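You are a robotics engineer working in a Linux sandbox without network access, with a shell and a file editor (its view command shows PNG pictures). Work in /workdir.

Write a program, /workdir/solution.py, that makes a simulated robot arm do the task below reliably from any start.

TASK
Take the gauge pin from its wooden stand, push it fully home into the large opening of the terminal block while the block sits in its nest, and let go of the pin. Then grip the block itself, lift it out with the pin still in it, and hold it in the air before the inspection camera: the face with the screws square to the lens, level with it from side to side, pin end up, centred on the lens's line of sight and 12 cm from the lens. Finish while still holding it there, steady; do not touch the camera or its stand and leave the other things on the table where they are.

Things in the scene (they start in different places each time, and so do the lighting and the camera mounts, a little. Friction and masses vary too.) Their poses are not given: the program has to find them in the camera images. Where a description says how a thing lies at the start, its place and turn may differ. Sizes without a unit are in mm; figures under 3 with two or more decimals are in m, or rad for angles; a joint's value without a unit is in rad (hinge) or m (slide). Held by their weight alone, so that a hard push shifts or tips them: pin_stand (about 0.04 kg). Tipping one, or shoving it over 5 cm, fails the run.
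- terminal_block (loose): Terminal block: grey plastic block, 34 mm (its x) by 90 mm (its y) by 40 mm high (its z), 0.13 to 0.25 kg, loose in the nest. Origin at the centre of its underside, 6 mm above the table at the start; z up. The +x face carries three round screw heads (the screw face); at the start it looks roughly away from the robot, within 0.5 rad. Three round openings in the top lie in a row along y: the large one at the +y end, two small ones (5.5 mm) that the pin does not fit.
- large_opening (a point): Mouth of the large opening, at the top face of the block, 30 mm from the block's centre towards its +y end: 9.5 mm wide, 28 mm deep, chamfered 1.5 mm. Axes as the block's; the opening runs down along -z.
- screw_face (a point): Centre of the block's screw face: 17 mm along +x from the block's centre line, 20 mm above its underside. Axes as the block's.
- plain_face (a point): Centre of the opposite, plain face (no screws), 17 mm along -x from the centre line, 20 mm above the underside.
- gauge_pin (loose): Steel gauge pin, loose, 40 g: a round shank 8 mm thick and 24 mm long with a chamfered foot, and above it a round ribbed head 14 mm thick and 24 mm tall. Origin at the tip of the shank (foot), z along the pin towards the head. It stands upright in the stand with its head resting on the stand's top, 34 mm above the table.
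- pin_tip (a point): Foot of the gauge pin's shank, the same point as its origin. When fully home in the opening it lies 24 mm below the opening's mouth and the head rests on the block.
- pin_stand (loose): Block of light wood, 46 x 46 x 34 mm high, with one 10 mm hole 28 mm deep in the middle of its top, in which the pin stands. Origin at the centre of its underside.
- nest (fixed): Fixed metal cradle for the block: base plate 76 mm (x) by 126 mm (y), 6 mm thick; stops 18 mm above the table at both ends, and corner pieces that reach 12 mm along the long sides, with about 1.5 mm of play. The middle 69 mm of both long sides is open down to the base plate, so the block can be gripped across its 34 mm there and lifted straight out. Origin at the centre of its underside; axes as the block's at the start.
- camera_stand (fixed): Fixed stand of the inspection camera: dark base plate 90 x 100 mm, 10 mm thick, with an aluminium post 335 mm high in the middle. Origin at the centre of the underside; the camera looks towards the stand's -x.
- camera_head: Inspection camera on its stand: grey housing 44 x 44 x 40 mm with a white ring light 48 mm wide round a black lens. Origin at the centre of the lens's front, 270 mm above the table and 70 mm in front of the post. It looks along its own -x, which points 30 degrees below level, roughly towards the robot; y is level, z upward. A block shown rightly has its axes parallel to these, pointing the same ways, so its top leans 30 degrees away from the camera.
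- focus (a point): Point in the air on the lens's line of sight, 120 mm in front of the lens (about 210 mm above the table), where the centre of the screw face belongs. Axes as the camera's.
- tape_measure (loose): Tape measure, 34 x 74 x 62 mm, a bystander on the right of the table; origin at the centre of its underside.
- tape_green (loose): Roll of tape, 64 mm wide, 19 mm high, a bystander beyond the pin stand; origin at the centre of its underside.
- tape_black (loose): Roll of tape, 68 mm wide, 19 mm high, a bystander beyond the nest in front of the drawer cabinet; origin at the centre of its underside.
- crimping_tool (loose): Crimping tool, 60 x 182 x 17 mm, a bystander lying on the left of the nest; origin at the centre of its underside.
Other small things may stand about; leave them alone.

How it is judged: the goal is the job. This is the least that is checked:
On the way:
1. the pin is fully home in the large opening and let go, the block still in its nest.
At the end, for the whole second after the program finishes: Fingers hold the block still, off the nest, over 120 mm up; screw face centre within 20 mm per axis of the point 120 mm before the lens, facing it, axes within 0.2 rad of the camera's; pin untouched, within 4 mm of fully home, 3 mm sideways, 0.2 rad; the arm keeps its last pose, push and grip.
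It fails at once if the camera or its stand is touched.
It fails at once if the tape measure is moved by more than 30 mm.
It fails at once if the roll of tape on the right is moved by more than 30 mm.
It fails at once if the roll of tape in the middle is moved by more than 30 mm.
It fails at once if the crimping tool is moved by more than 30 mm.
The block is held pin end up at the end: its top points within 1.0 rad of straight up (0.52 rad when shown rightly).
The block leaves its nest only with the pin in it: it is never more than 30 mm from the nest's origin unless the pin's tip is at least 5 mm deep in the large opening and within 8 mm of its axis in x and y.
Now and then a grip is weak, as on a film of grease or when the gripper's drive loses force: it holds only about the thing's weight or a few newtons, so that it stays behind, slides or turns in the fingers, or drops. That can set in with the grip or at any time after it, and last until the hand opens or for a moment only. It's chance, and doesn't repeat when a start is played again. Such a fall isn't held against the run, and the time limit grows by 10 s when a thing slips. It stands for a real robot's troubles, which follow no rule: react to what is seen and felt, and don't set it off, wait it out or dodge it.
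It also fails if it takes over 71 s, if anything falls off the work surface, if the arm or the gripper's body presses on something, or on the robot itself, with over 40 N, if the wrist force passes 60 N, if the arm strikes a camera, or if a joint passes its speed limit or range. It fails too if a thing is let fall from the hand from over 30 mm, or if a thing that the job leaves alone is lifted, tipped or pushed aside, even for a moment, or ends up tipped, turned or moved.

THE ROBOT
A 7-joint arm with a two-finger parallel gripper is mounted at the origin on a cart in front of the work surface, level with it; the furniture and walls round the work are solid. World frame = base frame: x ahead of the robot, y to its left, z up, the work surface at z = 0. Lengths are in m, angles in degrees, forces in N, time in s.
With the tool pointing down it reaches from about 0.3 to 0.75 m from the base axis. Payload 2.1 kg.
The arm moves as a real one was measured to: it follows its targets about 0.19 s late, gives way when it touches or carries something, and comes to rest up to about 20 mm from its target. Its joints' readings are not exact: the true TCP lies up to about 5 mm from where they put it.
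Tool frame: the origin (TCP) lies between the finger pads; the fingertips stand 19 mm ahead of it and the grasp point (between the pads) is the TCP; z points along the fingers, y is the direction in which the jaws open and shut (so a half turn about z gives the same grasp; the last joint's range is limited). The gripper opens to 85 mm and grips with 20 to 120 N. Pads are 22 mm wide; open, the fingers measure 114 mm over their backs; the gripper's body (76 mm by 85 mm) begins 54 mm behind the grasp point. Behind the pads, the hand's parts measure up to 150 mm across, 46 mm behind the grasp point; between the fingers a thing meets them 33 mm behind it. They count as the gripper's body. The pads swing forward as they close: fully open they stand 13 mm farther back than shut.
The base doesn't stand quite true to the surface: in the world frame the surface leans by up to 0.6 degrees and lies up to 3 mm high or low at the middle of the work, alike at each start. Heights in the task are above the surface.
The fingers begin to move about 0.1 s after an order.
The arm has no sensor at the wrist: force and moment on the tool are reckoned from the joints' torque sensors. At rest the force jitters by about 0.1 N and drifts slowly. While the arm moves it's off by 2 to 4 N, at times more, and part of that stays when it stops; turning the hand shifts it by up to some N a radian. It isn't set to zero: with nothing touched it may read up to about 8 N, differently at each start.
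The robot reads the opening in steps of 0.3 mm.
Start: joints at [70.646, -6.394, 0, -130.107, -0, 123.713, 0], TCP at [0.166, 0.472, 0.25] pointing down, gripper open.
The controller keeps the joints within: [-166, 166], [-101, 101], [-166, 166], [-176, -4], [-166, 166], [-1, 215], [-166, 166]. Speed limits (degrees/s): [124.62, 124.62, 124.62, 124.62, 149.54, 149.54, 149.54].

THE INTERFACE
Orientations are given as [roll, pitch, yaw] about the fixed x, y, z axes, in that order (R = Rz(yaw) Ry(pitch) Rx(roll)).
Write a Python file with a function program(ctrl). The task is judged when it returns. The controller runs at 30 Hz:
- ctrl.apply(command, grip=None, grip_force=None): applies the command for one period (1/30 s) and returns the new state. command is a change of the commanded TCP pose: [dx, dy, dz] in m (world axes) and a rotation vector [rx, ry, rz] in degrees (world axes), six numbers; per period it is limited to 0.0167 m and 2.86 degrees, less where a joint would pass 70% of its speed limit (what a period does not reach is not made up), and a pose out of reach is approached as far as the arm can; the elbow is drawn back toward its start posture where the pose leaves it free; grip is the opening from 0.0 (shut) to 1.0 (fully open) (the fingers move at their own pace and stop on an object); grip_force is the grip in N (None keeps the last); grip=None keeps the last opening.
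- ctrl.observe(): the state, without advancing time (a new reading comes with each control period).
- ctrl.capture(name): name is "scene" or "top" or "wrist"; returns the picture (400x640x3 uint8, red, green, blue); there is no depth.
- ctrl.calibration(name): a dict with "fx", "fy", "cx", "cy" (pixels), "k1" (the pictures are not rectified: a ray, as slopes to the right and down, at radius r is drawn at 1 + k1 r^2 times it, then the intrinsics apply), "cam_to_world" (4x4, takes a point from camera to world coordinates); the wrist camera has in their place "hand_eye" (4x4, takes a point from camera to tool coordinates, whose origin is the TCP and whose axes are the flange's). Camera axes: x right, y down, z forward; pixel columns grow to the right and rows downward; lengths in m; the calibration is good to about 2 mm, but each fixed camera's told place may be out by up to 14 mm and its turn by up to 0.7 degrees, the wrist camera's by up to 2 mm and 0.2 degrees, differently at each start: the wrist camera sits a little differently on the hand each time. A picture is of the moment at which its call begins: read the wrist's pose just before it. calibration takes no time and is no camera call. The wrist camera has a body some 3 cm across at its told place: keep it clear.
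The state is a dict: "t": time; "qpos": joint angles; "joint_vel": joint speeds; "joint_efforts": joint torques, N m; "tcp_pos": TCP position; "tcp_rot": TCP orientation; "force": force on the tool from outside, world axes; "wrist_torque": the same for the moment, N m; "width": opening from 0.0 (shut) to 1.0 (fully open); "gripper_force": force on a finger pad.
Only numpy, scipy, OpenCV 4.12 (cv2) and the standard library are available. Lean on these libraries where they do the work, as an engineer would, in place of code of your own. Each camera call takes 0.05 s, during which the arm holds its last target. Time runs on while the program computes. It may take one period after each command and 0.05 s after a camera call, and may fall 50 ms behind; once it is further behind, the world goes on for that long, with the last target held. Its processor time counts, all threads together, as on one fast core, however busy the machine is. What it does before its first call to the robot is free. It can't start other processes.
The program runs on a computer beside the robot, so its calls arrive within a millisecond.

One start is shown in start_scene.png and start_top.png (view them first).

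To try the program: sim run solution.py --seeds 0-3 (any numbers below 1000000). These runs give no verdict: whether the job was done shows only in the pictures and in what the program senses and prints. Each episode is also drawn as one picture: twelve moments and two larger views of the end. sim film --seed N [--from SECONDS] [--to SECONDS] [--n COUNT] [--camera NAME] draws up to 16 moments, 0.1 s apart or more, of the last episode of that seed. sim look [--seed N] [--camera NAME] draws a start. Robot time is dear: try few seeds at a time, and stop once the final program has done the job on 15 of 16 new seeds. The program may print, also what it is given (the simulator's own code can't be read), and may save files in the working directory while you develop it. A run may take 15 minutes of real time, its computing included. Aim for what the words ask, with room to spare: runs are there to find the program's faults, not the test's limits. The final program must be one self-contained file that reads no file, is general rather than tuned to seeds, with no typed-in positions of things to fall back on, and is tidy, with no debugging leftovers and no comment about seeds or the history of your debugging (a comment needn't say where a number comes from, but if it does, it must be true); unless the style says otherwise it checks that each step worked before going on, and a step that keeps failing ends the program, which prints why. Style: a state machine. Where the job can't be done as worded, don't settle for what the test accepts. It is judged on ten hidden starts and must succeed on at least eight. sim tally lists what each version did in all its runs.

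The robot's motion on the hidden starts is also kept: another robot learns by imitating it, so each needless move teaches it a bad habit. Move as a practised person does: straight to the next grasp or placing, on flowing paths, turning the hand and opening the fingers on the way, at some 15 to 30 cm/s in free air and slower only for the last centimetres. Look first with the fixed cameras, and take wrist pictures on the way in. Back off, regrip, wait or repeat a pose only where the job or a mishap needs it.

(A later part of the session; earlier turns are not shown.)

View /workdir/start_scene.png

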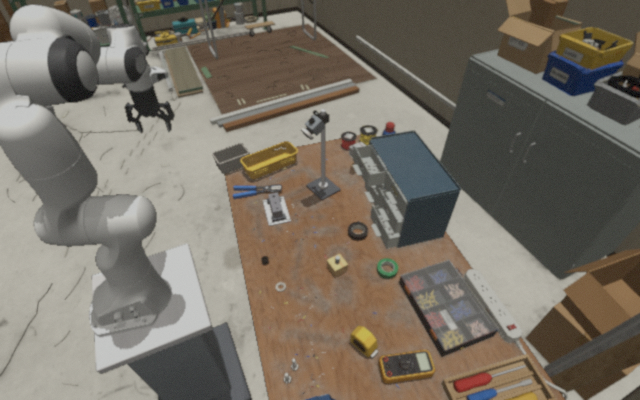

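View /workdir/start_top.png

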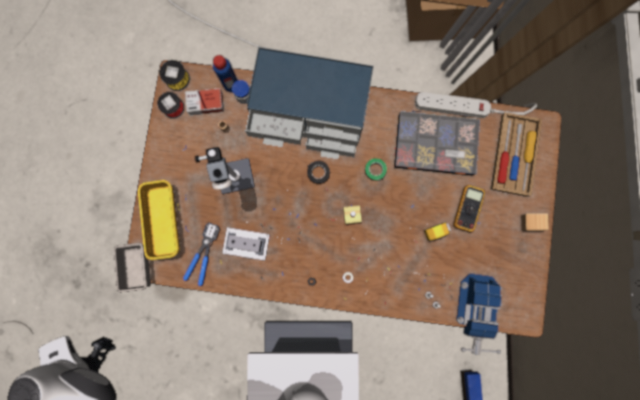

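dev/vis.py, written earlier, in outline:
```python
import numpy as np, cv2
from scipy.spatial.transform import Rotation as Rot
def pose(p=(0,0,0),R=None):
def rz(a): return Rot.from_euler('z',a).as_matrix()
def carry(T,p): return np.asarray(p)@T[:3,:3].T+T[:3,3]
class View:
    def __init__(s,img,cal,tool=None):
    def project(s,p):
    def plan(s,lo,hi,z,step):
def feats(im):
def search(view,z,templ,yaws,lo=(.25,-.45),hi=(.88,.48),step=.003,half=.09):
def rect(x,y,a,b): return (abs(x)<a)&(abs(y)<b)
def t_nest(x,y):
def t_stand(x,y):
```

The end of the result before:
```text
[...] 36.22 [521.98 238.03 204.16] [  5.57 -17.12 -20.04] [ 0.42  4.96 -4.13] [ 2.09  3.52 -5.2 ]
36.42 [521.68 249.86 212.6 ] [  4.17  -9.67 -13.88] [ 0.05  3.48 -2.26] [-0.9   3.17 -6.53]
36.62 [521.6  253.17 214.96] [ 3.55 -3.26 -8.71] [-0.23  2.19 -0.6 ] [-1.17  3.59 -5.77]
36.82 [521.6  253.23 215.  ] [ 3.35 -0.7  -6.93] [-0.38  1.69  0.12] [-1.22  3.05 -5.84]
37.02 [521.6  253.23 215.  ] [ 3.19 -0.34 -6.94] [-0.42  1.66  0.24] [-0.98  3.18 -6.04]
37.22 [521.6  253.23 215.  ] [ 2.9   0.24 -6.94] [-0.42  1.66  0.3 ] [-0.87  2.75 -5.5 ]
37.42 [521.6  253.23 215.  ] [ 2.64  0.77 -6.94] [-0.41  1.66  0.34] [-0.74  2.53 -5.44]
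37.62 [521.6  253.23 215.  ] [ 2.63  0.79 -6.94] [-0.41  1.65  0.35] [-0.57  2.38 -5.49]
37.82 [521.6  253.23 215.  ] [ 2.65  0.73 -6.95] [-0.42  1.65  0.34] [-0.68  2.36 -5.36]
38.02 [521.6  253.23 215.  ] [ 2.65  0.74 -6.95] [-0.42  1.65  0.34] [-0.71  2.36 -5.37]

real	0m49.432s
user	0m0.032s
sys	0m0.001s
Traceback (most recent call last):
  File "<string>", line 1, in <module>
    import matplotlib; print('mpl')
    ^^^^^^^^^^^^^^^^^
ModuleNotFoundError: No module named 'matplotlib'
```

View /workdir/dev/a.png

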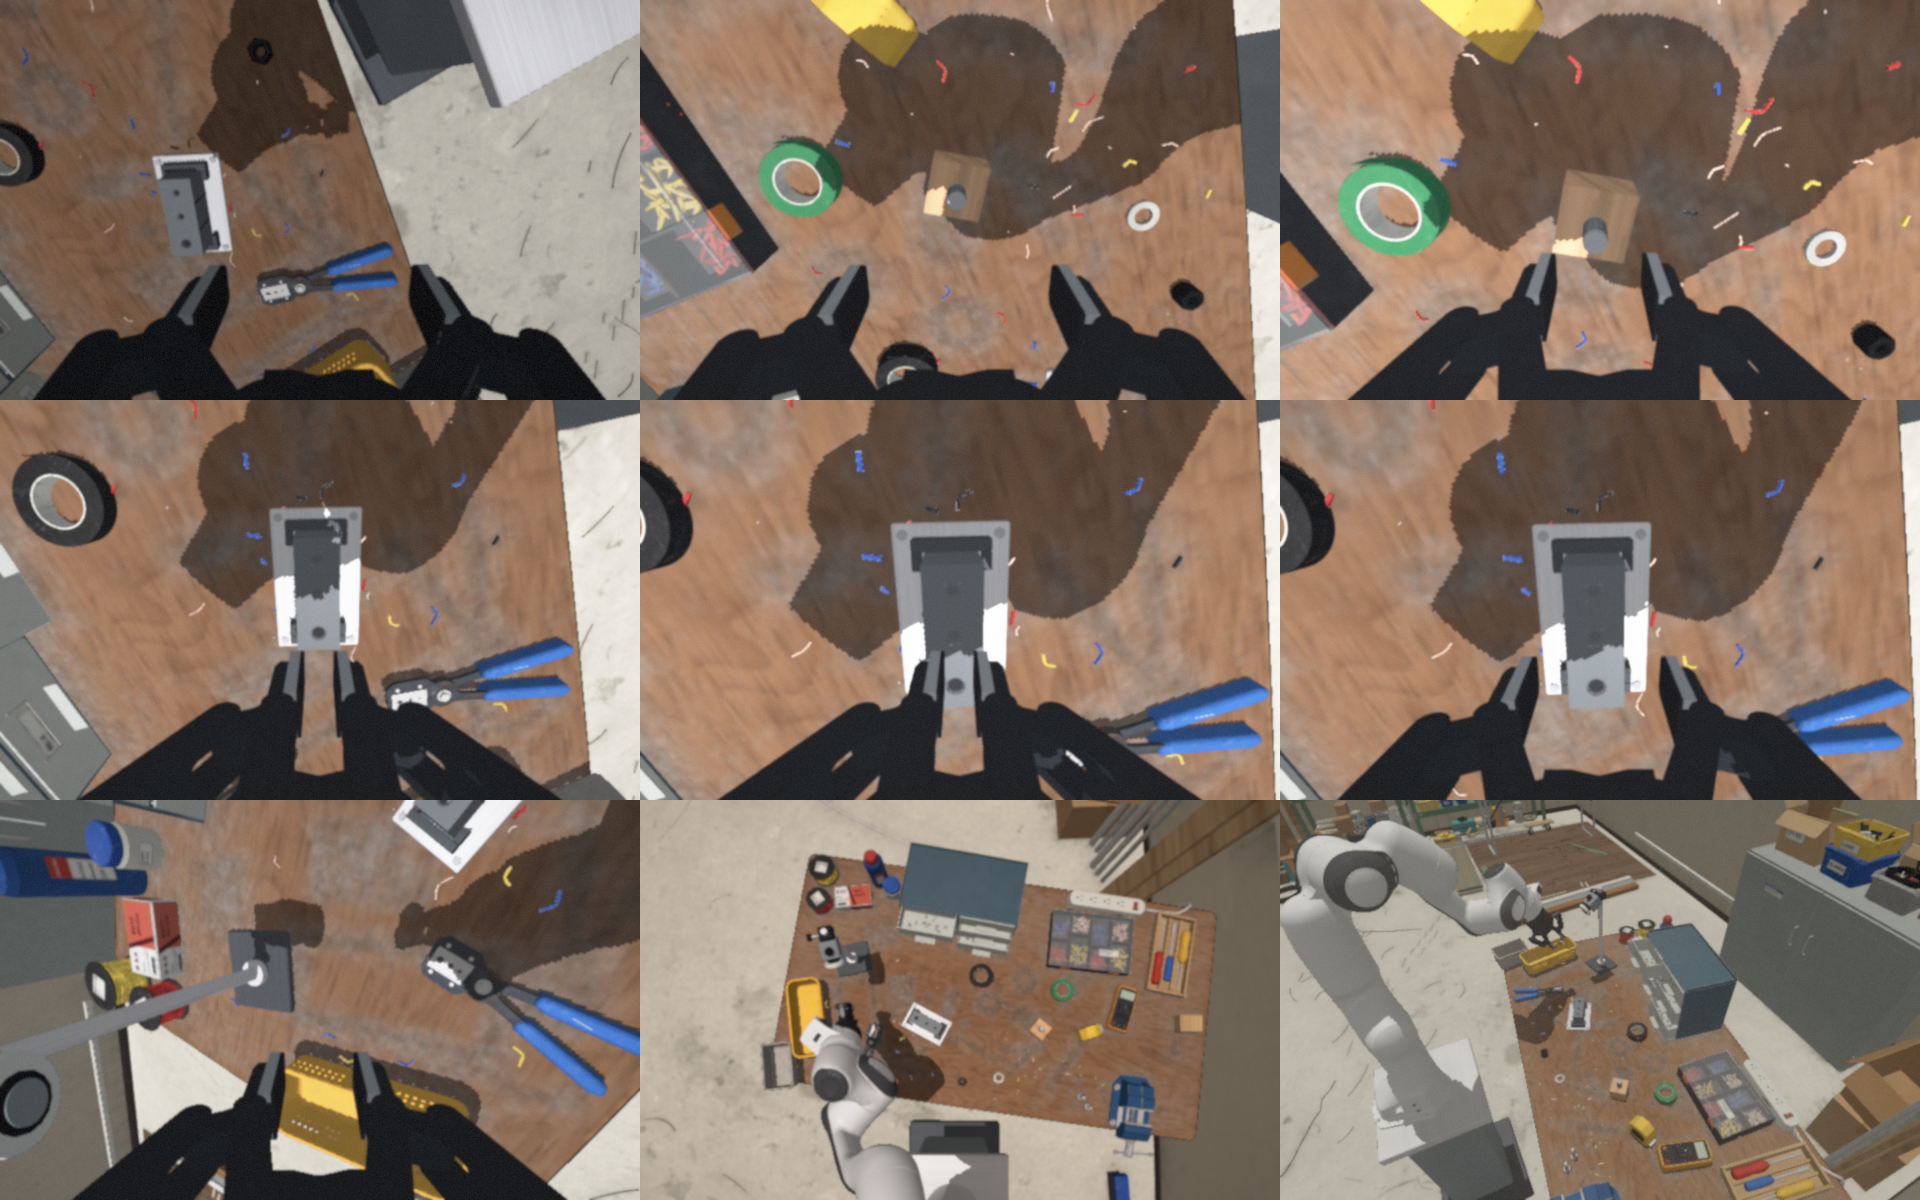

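```bash
cd /workdir; cat > dev/ident.py <<'E'
import pickle,numpy as np
from scipy.spatial.transform import Rotation as Rot
from scipy.optimize import least_squares
from scipy.signal import savgol_filter
np.set_printoptions(precision=3,suppress=True,linewidth=200)
log=pickle.load(open('dev/ex1.pkl','rb'))[0]
DH=[(0,.333,0),(0,0,-1),(0,.316,1),(.0825,0,1),(-.0825,.384,-1),(0,0,1),(.088,0,1)]
def frames(q):
    T=np.eye(4);o=[]
    for (a,d,al),t in zip(DH,q):
        ca,sa=np.cos(al*np.pi/2),np.sin(al*np.pi/2);c,s=np.cos(t),np.sin(t)
        T=T@np.array([[c,-s,0,a],[s*ca,c*ca,-sa,-d*sa],[s*sa,c*sa,ca,d*ca],[0,0,0,1]]);o.append(T)
    return np.array(o)
for l in log[::100]:
    T=frames(np.radians(l['qpos']))[-1]
    print(T[:3,:3].T@(l['tcp_pos']-T[:3,3])*1e3,(Rot.from_matrix(T[:3,:3]).inv()*Rot.from_euler('xyz',l['tcp_rot'],degrees=True)).as_rotvec(degrees=True),l['qpos'],l['width'])
t=np.array([l['t'] for l in log]);q=np.radians([l['qpos'] for l in log]);x=np.array([l['tcp_pos'] for l in log])
R=Rot.from_euler('xyz',[l['tcp_rot'] for l in log],degrees=True);cp=np.array([l['cp'] for l in log]);cR=Rot.from_matrix([l['cR'] for l in log])
J=[]
for qq,xx in zip(q,x):
    F=frames(qq);J.append(np.vstack([np.cross(F[:,:3,2],xx-F[:,:3,3]).T,F[:,:3,2].T]))
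J=np.array(J);qd=np.gradient(q,t,axis=0);qdd=np.gradient(qd,t,axis=0)
v=np.einsum('nij,nj->ni',J,qd);a=np.gradient(v,t,axis=0)
print(np.degrees(q[600:615]))
for d in range(0,5):
    idx=np.maximum(np.arange(len(t))-d,0)
    e=np.hstack([cp[idx]-x,(cR[idx]*R.inv()).as_rotvec()])
    mv=abs(qd)>.002
    def res(p):
        Kx=np.r_[[750]*3,[p[0]]*3];Kq=p[1:8];f=p[8:15];D=p[15:22];Dx=np.r_[[p[22]]*3,[p[23]]*3];b=p[24:30];m=p[30]
        ee=e+b
        eq=np.einsum('nij,nj->ni',Jp,ee)
        tau=np.einsum('nji,nj->ni',J,Kx*ee-Dx*v-np.r_[m,m,m,0,0,0]*a)+Kq*eq-D*qd-f*np.sign(qd)-p[31:38]*qdd
        return np.r_[(tau*[1,1,1,1,2,2,3])[mv],(Kq-[40,30,50,25,35,25,10])*.1,(p[0]-15)*3]
    Jp=np.linalg.pinv(J)
    r=least_squares(res,np.r_[15,40,30,50,25,35,25,10,[.5]*7,4,6,5,5,3,2,1,37,2,[0]*6,0,[0]*7],loss='soft_l1',f_scale=.2,x_scale='jac');p=r.x
    print(d,r.cost,np.median(abs(r.fun)),'Kr',p[0],'Kq',p[1:8],'\n f',p[8:15],'D',p[15:24],'\n b',p[24:30]*1e3,p[30:])
E
python3 dev/ident.py; time sim look --seed 100 --camera top; python3 -c "
import cv2;print(cv2.imread('pics/look_100.png').shape)"; ls pics
```

```text
[ -0.   -0.  261.4] [ 0. -0. -0.] [  70.646   -6.047    0.    -130.28     0.     123.699   -0.   ] 1.000983606557377
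[  0.   -0.  261.4] [0. 0. 0.] [  11.434    5.591  -35.644 -129.084    5.787  133.189  -88.973] 1.000983606557377
[  0.   -0.  261.4] [0. 0. 0.] [ -16.193   18.965   -9.754 -123.191    6.401  140.502  -92.803] 0.5004918032786885
[  0.   -0.  261.4] [0. 0. 0.] [ -22.49    18.964   -3.037 -122.385    3.165  140.655  -90.201] 0.5004918032786885
[  0.   -0.  261.4] [0. 0. 0.] [ -24.238   18.965   -1.051 -122.845    2.228  140.655  -89.316] 0.5004918032786885
[  0.   -0.  261.4] [0. 0. 0.] [ -24.989   18.965   -0.832 -122.938    1.947  140.655  -89.012] 0.5004918032786885
[  0.   -0.  261.4] [0. 0. 0.] [ -25.074   18.202   -0.776 -122.937    1.859  140.655  -89.013] 0.5004918032786885
[  0.   -0.  261.4] [0. 0. 0.] [ -25.229   18.345   -0.622 -123.075    1.833  140.655  -89.012] 0.5004918032786885
[  0.   -0.  261.4] [0. 0. 0.] [ -25.379   18.345   -0.435 -123.153    1.824  140.654  -89.012] 0.5004918032786885
[  0.   -0.  261.4] [0. 0. 0.] [  -2.516    6.849   11.029 -129.997    0.16   137.062  -54.175] 0.16918032786885245
[  0.   -0.  261.4] [ 0.  0. -0.] [   4.456   14.147    3.827 -131.037   -0.081  144.206  -54.121] 0.7013934426229508
[  0.   -0.  261.4] [0. 0. 0.] [  18.569   -0.053    6.173 -140.385  -28.334  166.364  -50.44 ] 0.39827868852459014
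[[ -25.074   18.202   -0.776 -122.937    1.859  140.655  -89.013]
 [ -25.075   18.201   -0.776 -122.938    1.858  140.655  -89.012]
 [ -25.076   18.201   -0.775 -122.938    1.858  140.655  -89.012]
 [ -25.078   18.201   -0.774 -122.938    1.858  140.654  -89.012]
 [ -25.078   18.202   -0.773 -122.938    1.857  140.654  -89.013]
 [ -25.08    18.202   -0.772 -122.938    1.857  140.655  -89.012]
 [ -25.081   18.201   -0.771 -122.938    1.856  140.654  -89.012]
 [ -25.082   18.202   -0.77  -122.938    1.856  140.655  -89.012]
 [ -25.084   18.201   -0.769 -122.938    1.856  140.655  -89.012]
 [ -25.085   18.201   -0.768 -122.938    1.855  140.654  -89.012]
 [ -25.086   18.201   -0.767 -122.938    1.855  140.655  -89.012]
 [ -25.087   18.201   -0.766 -122.938    1.855  140.654  -89.012]
 [ -25.088   18.201   -0.765 -122.938    1.855  140.655  -89.012]
 [ -25.09    18.201   -0.765 -122.938    1.854  140.655  -89.013]
 [ -25.091   18.201   -0.763 -122.938    1.854  140.654  -89.012]]
0 195.04533670705325 0.18473877283009177 Kr 2.6090345150056065 Kq [ 20.907  46.983 -31.622 -11.861   3.879  66.734  -1.813] 
 f [ 0.602  1.862 -0.345  0.939  0.132  1.572  0.011] D [  1.342   9.725  -3.493   2.039  -0.543  11.858  -0.308 123.266   1.206] 
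 b [ -1.269   2.407  -3.186   7.661   7.618 -29.737] [12.983  0.055  1.462 -0.497 -0.349 -0.408  0.78  -0.01 ]
1 179.00873094209072 0.17705237164272047 Kr 3.140929034105434 Kq [ 27.733  64.141 -36.61   -6.309   3.77   70.418  -2.183] 
 f [ 0.556  1.996 -0.336  1.029  0.128  1.657  0.011] D [  1.845  12.505  -3.517   3.496  -0.684  10.674  -0.314 100.299   1.18 ] 
 b [ -1.237   2.319  -3.172   7.655   7.311 -28.758] [10.221 -0.083  1.522 -0.592 -0.333 -0.379  0.568 -0.007]
2 167.63634062225958 0.17203492072461246 Kr 3.512626116809095 Kq [ 37.918  86.629 -45.456  -2.707   3.545  73.429  -2.474] 
 f [ 0.517  2.131 -0.317  1.088  0.129  1.728  0.011] D [ 2.271 15.539 -3.784  4.317 -0.837  9.009 -0.288 76.895  1.087] 
 b [ -1.211   2.136  -3.196   7.903   7.052 -28.483] [ 7.963 -0.315  1.472 -0.678 -0.401 -0.344  0.339 -0.002]
3 161.84476035129748 0.17129196433148483 Kr 3.721729679039812 Kq [ 48.895 105.774 -58.328   0.986   3.245  76.747  -2.616] 
 f [ 0.505  2.122 -0.293  1.144  0.139  1.806  0.011] D [ 2.194 16.966 -3.777  4.986 -0.97   6.998 -0.229 53.346  0.93 ] 
 b [ -1.169   1.903  -3.296   8.078   6.851 -27.396] [ 5.953 -0.549  1.055 -0.713 -0.54  -0.303  0.087  0.002]
4 159.79626277708675 0.17492679790731086 Kr 4.188745573377513 Kq [ 65.632 112.665 -76.147   2.867   2.911  77.75   -2.865] 
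 f [ 0.518  1.983 -0.292  1.169  0.15   1.881  0.014] D [ 1.665 15.332 -3.157  5.233 -1.096  4.323 -0.168 30.097  0.779] 
 b [ -1.19    1.639  -3.381   8.278   6.496 -25.272] [ 4.425 -0.69   0.487 -0.749 -0.758 -0.254 -0.153  0.004]
picture: /workdir/pics/look_3.png
film_13_0.png
look_1.png
look_2.png
look_3.png

real	0m2.538s
user	0m0.025s
sys	0m0.004s
[ WARN:0@0.006] global loadsave.cpp:275 findDecoder imread_('pics/look_100.png'): can't open/read file: check file path/integrity
Traceback (most recent call last):
  File "<string>", line 2, in <module>
    import cv2;print(cv2.imread('pics/look_100.png').shape)
                     ^^^^^^^^^^^^^^^^^^^^^^^^^^^^^^^^^^^^^
AttributeError: 'NoneType' object has no attribute 'shape'
```

```bash
cd /workdir; mkdir -p dev/looks; (for s in $(seq 100 199); do f=$(sim look --seed $s --camera top | awk '{print $2}'); mv $f dev/looks/top_$s.png; done) ; python3 -c "
import cv2;print(cv2.imread('dev/looks/top_100.png').shape)"
sed -i '/^print(np.degrees/,$d' dev/ident.py; cat > dev/id2.py <<'E'
exec(open('dev/ident.py').read().replace('log[::100]','[]'))
np.set_printoptions(precision=1)
e=np.hstack([cp-x,(cR*R.inv()).as_rotvec()])
eq=np.einsum('nij,nj->ni',np.linalg.pinv(J),e)
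for i in list(range(150,660,6)): print('%.2f'%t[i],eq[i]*1e3,qd[i]*1e3)
for j in range(7):
    m=abs(qd[:,j])>.003
    A=np.c_[np.sign(qd[:,j]),qd[:,j],qdd[:,j],np.ones(len(t))][m]
    c=np.linalg.lstsq(A,eq[m,j],rcond=None)[0];print(j,c*1e3,np.std(A@c-eq[m,j])*1e3)
E
python3 dev/id2.py
```

```text
(400, 640, 3)
5.57 [  5.5  -6.5  -6.8   5.2 -22.3   1.6  20.4] [-122.6   -0.   123.     7.   -31.4    0.     0.5]
5.82 [  5.9  -4.5  -6.5   2.  -21.4   7.3  22.4] [-83.6   0.1  84.3   4.4 -22.4   0.   11.9]
6.02 [  2.7  27.9  -2.2 -11.   -8.3  52.7  12.9] [-114.5   18.3  119.2   -1.6   -0.1    8.7    0.4]
6.22 [ -0.6  57.8   2.6 -17.    6.5  87.2   2.6] [-126.8  196.3  138.8  -79.9    0.1  277.5    0. ]
6.42 [-1.5 34.1  2.  -4.   7.9 55.8  2.4] [-109.7  257.9  127.6  -30.6    0.   255.     0.1]
6.62 [ 1.1 -0.3 -2.6 -2.1  0.1 25.5  8. ] [-81.9  64.8  85.5  -0.    0.1  62.2  -0.1]
6.82 [ 3.8 -3.4 -5.  -2.2 -6.4 21.1 12.4] [-72.8  -0.   69.6   0.    0.1  12.3   0.1]
7.02 [  6.2  -4.3  -7.1  -2.4 -12.4  20.1  16.5] [-67.3   0.   67.7   0.    0.1   5.4  -0. ]
7.22 [  8.3  -5.   -9.2  -2.5 -17.8  19.5  20.4] [-62.4  -0.   62.8   0.   -8.    4.2   1.3]
7.42 [  9.1  -5.7  -9.9  -2.6 -19.5  19.1  22.2] [-59.    0.   58.9  -0.1 -26.9   3.8  17.1]
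7.67 [  9.3  -6.3 -10.1  -2.6 -20.   18.6  22.8] [-40.1  -0.1  40.    0.  -19.4   2.5  12.7]
7.87 [  9.3  -6.1 -10.1  -1.6 -20.1  17.9  23. ] [-47.3  -0.   48.9  -0.1 -24.2   2.8  17.7]
8.07 [  9.5  -4.7 -10.    1.3 -20.2  16.4  23.5] [-45.2   0.   47.6   0.  -22.8   2.9  17.8]
8.27 [  9.7  -2.1  -9.8   5.5 -20.3  14.6  24.1] [-40.6  -0.1  45.2   7.  -21.2  -0.   19.1]
8.47 [  9.7   1.3  -9.8   9.3 -20.4  12.5  24.4] [-36.   -0.   42.6  13.3 -19.6   0.1  19.9]
8.67 [  9.6   5.   -9.8  12.8 -20.5  10.3  24.6] [-32.5  -0.   39.6  14.3 -18.4   0.   19.8]
8.87 [  9.4   8.4  -9.8  15.7 -20.7   8.3  24.6] [-29.6   0.   36.4  13.4 -17.1   0.   18.6]
9.07 [  9.1  10.8  -9.9  17.4 -20.8   6.9  24.4] [-27.6   0.   33.1  11.  -16.    0.   16.5]
9.27 [  8.9  12.1 -10.1  17.9 -20.9   6.1  24. ] [-26.3   0.1  29.6   7.2 -14.8   0.1  13.6]
9.47 [  8.7  12.3 -10.2  17.5 -21.    5.9  23.8] [-25.4   0.1  26.5   3.1 -13.6   0.1  10.7]
9.67 [  8.7  12.2 -10.2  17.2 -21.1   6.   23.7] [-24.2   0.   24.1   0.7 -12.5   0.2   8.5]
9.87 [  8.8  12.1 -10.3  17.1 -21.2   6.1  23.8] [-22.3   0.   22.1   0.3 -11.4   0.1   7.8]
10.07 [  8.9  12.  -10.3  17.  -21.3   6.1  23.8] [-20.4  -0.1  20.5   0.2 -10.6  -0.    7.2]
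10.27 [  8.8  11.6 -10.3  16.5 -21.3   6.3  23.8] [-18.8   0.1  18.9   0.1  -9.9  -0.1   6.6]
10.47 [  8.7  10.2 -10.5  14.5 -21.4   7.1  23.5] [-18.2  -0.   17.    0.   -9.   -0.1   4.9]
10.67 [  8.5   7.7 -10.6  10.5 -21.4   8.6  23. ] [-18.5  -0.1  15.1   0.   -8.1   0.1   2.1]
10.87 [  8.4   4.2 -10.7   5.  -21.5  10.7  22.7] [-18.9   0.   13.2   0.1  -7.3  -0.   -0.1]
11.07 [  8.4   0.2 -10.7  -1.3 -21.5  13.   22.3] [-18.6   0.   11.9  -0.1  -6.8  -0.    0. ]
11.27 [  8.4  -3.7 -10.7  -7.5 -21.5  15.3  21.8] [-18.    0.   10.9  -0.   -6.5   0.   -0. ]
11.47 [  8.6  -6.9 -10.5 -12.4 -21.5  17.2  21.5] [-16.5  -0.1  10.4  -2.2  -5.6  -0.1  -0. ]
11.67 [  8.8  -9.  -10.4 -14.5 -21.6  18.5  21.5] [-14.4  -0.1  10.   -8.1  -5.4   0.1  -0.1]
11.87 [  9.1  -9.9 -10.3 -14.5 -21.7  19.   21.9] [-12.1  -0.    9.9  -4.7  -4.6  -0.1   0. ]
12.07 [  9.3 -10.1 -10.3 -14.2 -21.8  19.1  22.6] [-10.2  -0.1   9.7  -0.9  -4.   -0.   -0.1]
12.27 [  9.5 -10.1 -10.4 -14.1 -21.9  19.1  23.2] [-8.9 -0.1  8.9  0.  -3.7  0.1 -0. ]
12.47 [  9.6 -10.1 -10.5 -14.1 -21.9  19.1  23.7] [-8.4  0.   8.3 -0.  -3.7  0.1  0.5]
12.67 [  9.7 -10.2 -10.6 -14.2 -22.   19.2  24. ] [-7.7 -0.   7.7  0.1 -3.7 -0.1  2.3]
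12.87 [ 10.  -10.6 -10.5 -14.7 -22.1  19.4  24.5] [-6.4 -0.2  7.5 -0.2 -3.7 -0.2  3.7]
13.07 [ 10.6 -11.5 -10.2 -16.  -22.2  20.   25.4] [-3.1 -0.   8.1 -2.  -3.9  0.   7.4]
13.27 [ 11.2 -13.  -10.1 -17.7 -22.4  20.8  26.3] [-0.1 -0.   9.7 -3.7 -4.1 -0.1 12.3]
13.47 [ 11.7 -14.8 -10.  -19.7 -22.6  22.   27. ] [ 0.1 -0.1 12.3 -5.3 -4.7 -0.  15.4]
13.67 [ 12.1 -16.7 -10.  -21.6 -22.9  23.1  27.6] [ 0.  -0.1 13.2 -6.  -4.7 -0.1 16.6]
13.87 [ 12.3 -18.5 -10.1 -23.1 -23.3  24.1  27.8] [ 0.   0.  12.4 -5.9 -4.3  0.  15.7]
14.07 [ 12.2 -19.7 -10.2 -24.  -23.5  24.9  27.6] [-0.  -0.  10.2 -4.8 -3.6 -0.  12.7]
14.27 [ 11.8 -20.4 -10.5 -24.3 -23.6  25.2  27.1] [ 0.  -0.   6.4 -2.9 -2.5 -0.1  8.4]
14.47 [ 11.4 -20.6 -10.6 -24.2 -23.6  25.3  26.4] [ 0.  -0.   2.7 -1.2 -1.5  0.   4. ]
14.67 [ 11.2 -20.7 -10.7 -24.1 -23.5  25.3  26. ] [ 0.   0.2  0.6 -0.  -1.   0.   1.2]
14.87 [ 11.1 -20.6 -10.6 -24.1 -23.4  25.3  25.9] [ 0.1 -0.   0.3 -0.  -0.9  0.   0.9]
15.07 [ 11.  -20.6 -10.6 -24.1 -23.3  25.3  25.7] [ 0.   0.1  0.5  0.  -0.7  0.1  1. ]
15.27 [ 10.7 -20.5 -10.7 -23.9 -23.2  25.2  25.4] [ 0.2 -0.1  0.3 -0.  -0.5  0.   0.5]
15.47 [ 10.  -19.9 -10.9 -22.9 -23.   24.9  24.4] [ 0.1 -0.1  0.   0.2 -0.4 -0.   0.1]
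15.67 [  8.7 -18.8 -11.4 -21.1 -22.8  24.1  22.5] [-1.6  0.1 -0.  -0.  -0.3  0.  -0.1]
15.87 [  7.5 -17.1 -11.6 -18.5 -22.5  23.1  19.9] [-10.4  -0.1   0.1  -0.1  -2.3  -0.1  -0. ]
16.07 [  6.7 -15.3 -11.2 -15.5 -22.3  22.   17.2] [-13.7  -0.    0.1   0.1  -2.5  -0.    0.1]
16.27 [  6.1 -13.4 -10.8 -12.5 -22.1  20.8  14.6] [-13.4   0.1  -0.1  -0.   -2.5   0.1   0.2]
16.47 [  5.8 -11.9 -10.2 -10.1 -22.   19.9  12.5] [-11.7  -0.1   0.    0.1  -2.2  -0.    0. ]
16.67 [  5.8 -10.9  -9.7  -8.5 -21.8  19.3  11.2] [-8.6 -0.2  0.1 -0.  -1.9  0.2 -0. ]
16.87 [  6.  -10.5  -9.2  -7.8 -21.8  19.   10.7] [-4.5 -0.   0.   0.  -1.4 -0.   0.1]
17.07 [  6.2 -10.4  -9.   -7.7 -21.7  19.   10.7] [-1.   0.  -0.1 -0.  -0.8 -0.   0.1]
17.27 [  6.3 -10.4  -8.9  -7.7 -21.6  19.   10.7] [-0.   0.  -0.  -0.1 -0.6 -0.1  0.1]
17.47 [  6.2 -10.4  -8.9  -7.7 -21.5  19.   10.7] [-0.4  0.   0.1 -0.  -0.7 -0.  -0. ]
17.67 [  6.3 -10.5  -8.8  -7.7 -21.3  19.   10.8] [-0.4  0.  -0.1  0.1 -0.7 -0.   0. ]
17.87 [  6.3 -11.1  -8.8  -7.6 -21.3  18.3  10.8] [-0.3 -0.   0.   0.  -0.6 -0.  -0. ]
18.07 [  6.3 -12.8  -8.8  -7.5 -21.3  16.4  10.9] [-0.3  0.1 -0.   0.1 -0.6  0.   0. ]
18.27 [  6.4 -15.6  -8.8  -7.3 -21.3  13.4  11.1] [-0.2 -0.9  0.   0.1 -0.7  0.1  0.1]
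18.47 [  6.4 -17.8  -8.8  -6.9 -21.4   9.7  11.3] [ -0.2 -11.5   0.1  -0.1  -0.7  -0.   -0.1]
18.67 [  6.4 -18.4  -8.8  -6.5 -21.6   5.7  11.5] [ -0.2 -16.6  -0.   -0.   -0.5  -0.    0. ]
18.87 [  6.3 -18.4  -8.8  -6.1 -21.7   2.1  11.7] [ -0.2 -15.1  -0.2   0.   -0.5  -0.1  -0.1]
19.07 [  6.3 -18.   -8.7  -5.8 -21.8  -0.6  11.8] [ -0.2 -11.8   0.1   0.   -0.5  -0.   -0.1]
19.27 [  6.3 -17.3  -8.7  -5.6 -21.9  -2.   11.9] [-0.7 -7.5  0.7 -0.1 -0.3 -0.  -0.1]
19.47 [  6.3 -16.6  -8.7  -5.5 -21.9  -2.4  12. ] [-0.7 -2.9  0.9 -0.1 -0.3  0.1  0.1]
19.67 [  6.3 -16.4  -8.7  -5.5 -21.9  -2.4  12. ] [-0.7 -0.   0.7  0.  -0.4  0.1  0. ]
19.87 [  6.3 -16.4  -8.7  -5.5 -21.9  -2.4  12.1] [-0.7  0.   0.8 -0.  -0.3 -0.1 -0. ]
20.07 [  6.3 -16.4  -8.7  -5.5 -21.9  -2.4  12.1] [-0.5  0.2  0.6 -0.1 -0.3  0.1  0.1]
20.27 [  6.3 -16.2  -8.7  -5.6 -21.9  -2.1  12.1] [-0.5 -0.1  0.5 -0.1 -0.3 -0.1  0.1]
20.47 [  6.3 -15.   -8.7  -5.7 -21.9  -0.9  12.1] [-0.6  0.1  0.6 -0.  -0.3 -0.1  0. ]
20.67 [  6.3 -12.8  -8.7  -5.9 -21.7   1.6  12. ] [-0.5 -0.1  0.4 -0.  -0.2  0.  -0.1]
20.87 [  6.3  -9.7  -8.6  -6.3 -21.6   5.   11.9] [-0.7  0.1  0.5 -0.  -0.1  0.   0.1]
21.07 [  6.2  -6.1  -8.5  -6.7 -21.4   9.   11.8] [-0.7  0.   0.4  0.  -0.2  0.  -0.2]
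21.27 [  6.2  -2.6  -8.4  -7.  -21.3  12.9  11.6] [-0.5  0.1  0.4 -0.  -0.1 -0.1 -0. ]
21.47 [  6.2   0.2  -8.3  -6.8 -21.1  16.   11.5] [-0.6  0.2  0.4 -6.8 -0.1 -0.1  0.1]
21.67 [  6.2   2.   -8.3  -5.5 -21.   18.1  11.5] [-0.6  2.7  0.6 -4.8 -0.2 -0.  -0. ]
21.87 [  6.2   1.8  -8.3  -5.2 -21.   18.9  11.5] [-0.5  5.6  0.3 -0.   0.   0.   0.1]
22.07 [  6.3   1.1  -8.3  -5.2 -21.   19.1  11.5] [-0.4  1.9  0.4  0.1 -0.2 -0.  -0.1]
22.27 [  6.3   1.   -8.3  -5.2 -21.   19.1  11.5] [-0.2 -0.   0.3 -0.   0.  -0.  -0. ]
22.47 [  6.3   1.   -8.3  -5.2 -21.   19.   11.5] [-0.3 -0.   0.4 -0.1 -0.2  0.1 -0.1]
0 [ -4.1 138.9  17.6   9.2] 8.018401882759337
1 [ 11.  257.7  21.2 -12.6] 9.263536385997647
2 [ -5.3 197.7   3.  -11.6] 12.384437454080091
3 [ 13.6 266.5  19.1  -7.4] 11.091303847076109
4 [ 11.8 192.1  -9.5 -11. ] 9.155486965989528
5 [ 14.9 187.1  11.1   5.2] 7.554167463755541
6 [ 18.3 180.    7.9   9. ] 10.913057266674887
```

```bash
cd /workdir; ls dev/looks | wc -l; cat > dev/survey.py <<'E'
import sys; sys.path.insert(0,'dev')
from vis import *
import pickle,glob
np.set_printoptions(precision=3,suppress=True,linewidth=200)
cs=[pickle.load(open(f,'rb'))['ctop'] for f in glob.glob('dev/start_*.pkl')]
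print([round(c['fx']) for c in cs]); print([ (round(d['cwrist']['fx'],1),round(d['cwrist']['k1'],3),(d['cwrist']['hand_eye'][:3,3]*1e3).round(1)) for d in [pickle.load(open(f,'rb')) for f in glob.glob('dev/start_*.pkl')]])
cal={k:np.mean([c[k] for c in cs],0) for k in cs[0]}; pickle.dump(cal,open('dev/meancal.pkl','wb'))
R=[]
for f in sorted(glob.glob('dev/looks/top*')):
    v=View(cv2.imread(f)[...,::-1],cal)
    a,F=search(v,.006,t_nest,np.arange(-.7,.71,.07)); b,_=search(v,.034,t_stand,np.arange(0,1.57,.13)); c,_=search(v,.01,t_base,np.arange(-.3,1.,.07))
    lens=c[:2]-.07*np.array([np.cos(c[2]),np.sin(c[2])]); hole=a[:2]+.03*np.array([-np.sin(a[2]),np.cos(a[2])])
    R.append(np.r_[a,b,c,np.linalg.norm(a[:2]-c[:2]),np.linalg.norm(a[:2]-lens),np.linalg.norm(hole-lens),np.linalg.norm(a[:2]-b[:2]),c[2]-np.arctan2(c[1],c[0])])
    if R[-1][-3]<.11 or min(a[3]-a[4],b[3]-b[4],c[3]-c[4])<.06: print(f[-7:-4],R[-1])
R=np.array(R); print(R.min(0));print(R.max(0)); np.save('dev/survey.npy',R)
log=pickle.load(open('dev/ex1.pkl','rb'))[0]
for l in log:
    if 24.55<l['t']<25.1: print(round(l['t'],3),l['cp']*1e3,l['tcp_pos']*1e3)
E
python3 dev/survey.py
```

View /workdir/pics/film_13_0.png

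```text
100
[512, 512, 512, 512, 512, 512, 512, 512, 512, 512, 512, 512]
[(317.0, -0.013, array([ -82. ,   -0.9, -123.4])), (317.0, -0.013, array([ -82. ,   -0.9, -123.4])), (317.0, -0.013, array([ -82. ,   -0.9, -123.4])), (317.0, -0.013, array([ -82. ,   -0.9, -123.4])), (317.0, -0.013, array([ -82. ,   -0.9, -123.4])), (317.0, -0.013, array([ -82. ,   -0.9, -123.4])), (317.0, -0.013, array([ -82. ,   -0.9, -123.4])), (317.0, -0.013, array([ -82. ,   -0.9, -123.4])), (317.0, -0.013, array([ -82. ,   -0.9, -123.4])), (317.0, -0.013, array([ -82. ,   -0.9, -123.4])), (317.0, -0.013, array([ -82. ,   -0.9, -123.4])), (317.0, -0.013, array([ -82. ,   -0.9, -123.4]))]
104 [ 0.511  0.06  -0.35   0.753  0.421  0.613 -0.294  1.17   0.794  0.442  0.67   0.174  0.33   0.473  0.35   0.196  0.13   0.104  0.368  0.076]
105 [ 0.538  0.072  0.07   0.732  0.44   0.565 -0.315  1.56   0.778  0.57   0.646  0.168  0.47   0.537  0.292  0.144  0.079  0.059  0.388  0.216]
111 [ 0.529 -0.09   0.14   0.735  0.43   0.427 -0.27   0.39   0.696  0.655  0.64   0.276  0.05   0.577  0.328  0.382  0.365  0.336  0.207 -0.357]
114 [ 0.502  0.039  0.21   0.75   0.39   0.43  -0.186  1.3    0.704  0.453  0.637  0.072  0.19   0.509  0.336  0.139  0.069  0.073  0.236  0.077]
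115 [ 0.553  0.021 -0.14   0.788  0.383  0.553 -0.219  1.3    0.747  0.57   0.688  0.156  0.47   0.648  0.339  0.191  0.126  0.1    0.24   0.247]
122 [ 0.607  0.129 -0.28   0.759  0.385  0.589 -0.186  1.43   0.68   0.435  0.697  0.264  0.05   0.49   0.322  0.162  0.133  0.103  0.316 -0.312]
134 [ 0.526  0.072  0.28   0.732  0.492  0.373 -0.201  1.17   0.7    0.641  0.67   0.228  0.33   0.569  0.311  0.212  0.154  0.135  0.313  0.002]
138 [ 0.577  0.159  0.42   0.739  0.354  0.403 -0.177  1.56   0.685  0.51   0.685  0.243  0.4    0.516  0.31   0.137  0.072  0.063  0.378  0.059]
139 [ 0.571  0.06  -0.49   0.735  0.401  0.58  -0.315  0.91   0.727  0.587  0.709  0.192  0.19   0.48   0.33   0.191  0.137  0.108  0.375 -0.074]
163 [ 0.613 -0.099  0.28   0.77   0.495  0.478 -0.171  0.65   0.843  0.547  0.58   0.18   0.19   0.386  0.381  0.281  0.285  0.255  0.153 -0.111]
173 [ 0.478  0.123 -0.07   0.808  0.358  0.463 -0.105  0.39   0.691  0.526  0.634  0.189  0.33   0.507  0.302  0.169  0.1    0.089  0.228  0.04 ]
174 [ 0.466  0.024 -0.07   0.743  0.386  0.568 -0.204  0.52   0.621  0.573  0.628  0.096  0.33   0.559  0.339  0.177  0.108  0.096  0.25   0.178]
177 [ 0.61  -0.036  0.     0.8    0.38   0.364 -0.291  1.17   0.571  0.552  0.601  0.285  0.05   0.444  0.444  0.321  0.327  0.298  0.354 -0.393]
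184 [ 0.472  0.093  0.21   0.689  0.477  0.385 -0.087  0.65   0.755  0.489  0.625  0.18   0.05   0.419  0.337  0.176  0.118  0.104  0.2   -0.23 ]
186 [ 0.604  0.093  0.21   0.736  0.403  0.514 -0.09   0.78   0.765  0.543  0.691  0.237  0.26   0.461  0.305  0.168  0.127  0.1    0.204 -0.07 ]
188 [ 0.475  0.003  0.14   0.799  0.43   0.511 -0.132  1.3    0.888  0.438  0.616  0.09   0.33   0.489  0.329  0.166  0.099  0.086  0.14   0.185]
190 [ 0.442  0.027  0.14   0.778  0.403  0.538 -0.084  0.91   0.783  0.502  0.67   0.177 -0.02   0.438  0.435  0.273  0.219  0.203  0.147 -0.278]
194 [ 0.451  0.108  0.     0.741  0.441  0.61  -0.177  1.43   0.823  0.545  0.598  0.156  0.33   0.455  0.341  0.155  0.085  0.081  0.326  0.075]
195 [ 0.496  0.084 -0.21   0.783  0.432  0.499 -0.105  0.91   0.755  0.409  0.631  0.213  0.33   0.44   0.316  0.187  0.127  0.099  0.189  0.004]
198 [ 0.541  0.042  0.07   0.755  0.413  0.559 -0.084  1.04   0.716  0.404  0.676  0.111  0.12   0.503  0.344  0.152  0.089  0.074  0.127 -0.043]
[ 0.403 -0.099 -0.49   0.681  0.352  0.34  -0.345  0.     0.571  0.392  0.58   0.072 -0.02   0.386  0.292  0.137  0.069  0.059  0.127 -0.442]
[ 0.649  0.198  0.49   0.839  0.514  0.637 -0.072  1.56   0.888  0.685  0.754  0.321  0.54   0.648  0.444  0.391  0.365  0.336  0.465  0.247]
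24.567 [ 511. -249.   95.] [ 510.743 -244.549   95.716]
24.6 [ 511. -249.   95.] [ 510.739 -244.548   95.712]
24.633 [ 511. -246.   95.] [ 510.743 -244.552   95.716]
24.667 [ 511. -246.   95.] [ 510.741 -244.552   95.716]
24.7 [ 511. -246.   95.] [ 510.755 -244.494   95.706]
24.733 [ 511. -246.   95.] [ 510.776 -244.326   95.666]
24.767 [ 511. -246.   95.] [ 510.814 -244.027   95.593]
24.8 [ 511. -246.   95.] [ 510.851 -243.672   95.501]
24.833 [ 511. -246.   95.] [ 510.892 -243.327   95.418]
24.867 [ 511. -246.   95.] [ 510.927 -243.026   95.342]
24.9 [ 511. -246.   95.] [ 510.955 -242.787   95.286]
24.933 [ 511. -246.   95.] [ 510.973 -242.626   95.244]
24.967 [ 511. -246.   95.] [ 510.976 -242.522   95.215]
25.0 [ 511. -246.   95.] [ 510.984 -242.469   95.201]
25.033 [ 511. -246.   95.] [ 510.979 -242.451   95.19 ]
25.067 [ 511. -246.   95.] [ 510.974 -242.455   95.189]
```

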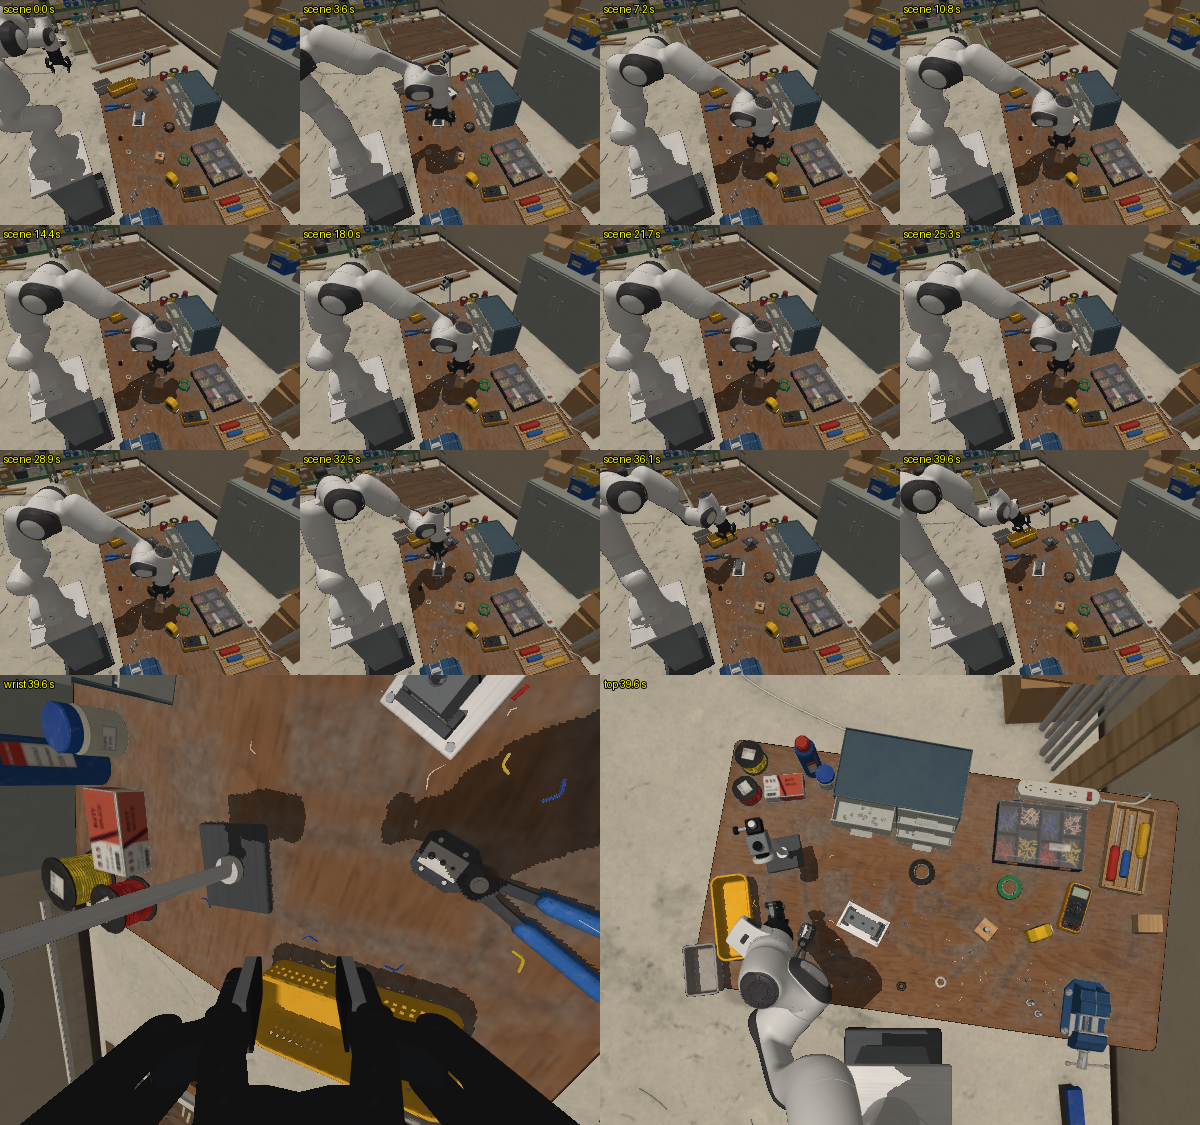

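```bash
cd /workdir; cat > dev/id3.py <<'E'
exec(open('dev/ident.py').read().replace('log[::100]','[]'))
np.set_printoptions(precision=2)
b=np.r_[np.array([.166,.472,.25])-x[0],(Rot.from_euler('xyz',[180,0,70.646],degrees=True)*R[0].inv()).as_rotvec()]
for bb in (0,1):
 e=np.hstack([cp-x,(cR*R.inv()).as_rotvec()])+b*bb
 eq=np.einsum('nij,nj->ni',np.linalg.pinv(J),e)
 for kx in (400,750):
  tau=np.einsum('nji,nj->ni',J,e*np.r_[[kx]*3,[15]*3])+eq*[40,30,50,25,35,25,10]
  print(bb,kx)
  for j in range(7):
    o=[]
    for s in (1,-1):
        m=(s*qd[:,j]>.002)&(abs(v[:,:3]).max(1)<.012)&(t>2)
        o+=[np.median(tau[m,j]),np.std(tau[m,j])] if m.any() else [0,0]
    print(' ',j+1,np.array(o))
E
python3 dev/id3.py
cat > dev/z.py <<'E'
import sys; sys.path.insert(0,'dev')
from vis import *
import pickle,glob
log,pics,cal,a,b,c,top,sc=pickle.load(open('dev/ex1.pkl','rb'))
Z=lambda im,x,y,n=200,g=1.5:cv2.resize(np.clip(im[y:y+n,x:x+n,::-1]*g,0,255).astype('u1'),(600,600),interpolation=cv2.INTER_CUBIC)
r1=np.hstack([Z(pics[2][1],245,160,150),Z(pics[5][1],215,115),Z(pics[6][1],0,100,300)])
cal=pickle.load(open('dev/meancal.pkl','rb'));R=np.load('dev/survey.npy');o=[]
for z in (.01,.285,.335):
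    A=[]
    for f,r in zip(sorted(glob.glob('dev/looks/top*')),R):
        v=View(cv2.imread(f),cal);g=np.linspace(.1,-.1,600);X,Y=np.meshgrid(g,g,indexing='ij')
        P=carry(pose([r[10],r[11],0],rz(r[12])),np.dstack([X,Y,X*0+z]))
        A.append(cv2.remap(v.img,v.project(P).astype('f4'),None,1))
    o.append(np.median(A,0).astype('u1'))
cv2.imwrite('dev/a.png',np.vstack([r1,np.hstack(o)]))
E
python3 dev/z.py
```

View /workdir/dev/a.png

```text
0 400
  1 [-0.08  0.3  -0.58  0.19]
  2 [ 0.06  1.02 -2.74  0.25]
  3 [-1.43  0.34 -0.82  0.4 ]
  4 [2.09 0.38 0.02 0.14]
  5 [ 0.    0.   -0.96  0.23]
  6 [ 1.5   0.13 -0.47  0.  ]
  7 [ 0.36  0.04 -0.34  0.03]
0 750
  1 [-0.33  0.56 -1.26  0.36]
  2 [ 0.15  1.71 -4.48  0.4 ]
  3 [-2.14  0.52 -1.18  0.65]
  4 [3.45 0.63 0.22 0.27]
  5 [ 0.    0.   -1.06  0.23]
  6 [ 2.09  0.23 -0.26  0.  ]
  7 [ 0.36  0.04 -0.34  0.03]
1 400
  1 [ 0.2   0.29 -0.2   0.2 ]
  2 [-1.05  1.03 -3.9   0.25]
  3 [-0.72  0.31 -0.22  0.33]
  4 [2.83 0.31 0.67 0.19]
  5 [ 0.    0.   -0.4   0.19]
  6 [ 1.34  0.2  -0.25  0.  ]
  7 [ 0.29  0.04 -0.37  0.03]
1 750
  1 [ 0.24  0.56 -0.47  0.36]
  2 [-1.74  1.71 -6.43  0.4 ]
  3 [-1.    0.51 -0.24  0.56]
  4 [4.81 0.51 1.42 0.35]
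  5 [ 0.    0.   -0.43  0.2 ]
  6 [2.03 0.22 0.19 0.  ]
  7 [ 0.29  0.04 -0.37  0.03]
```

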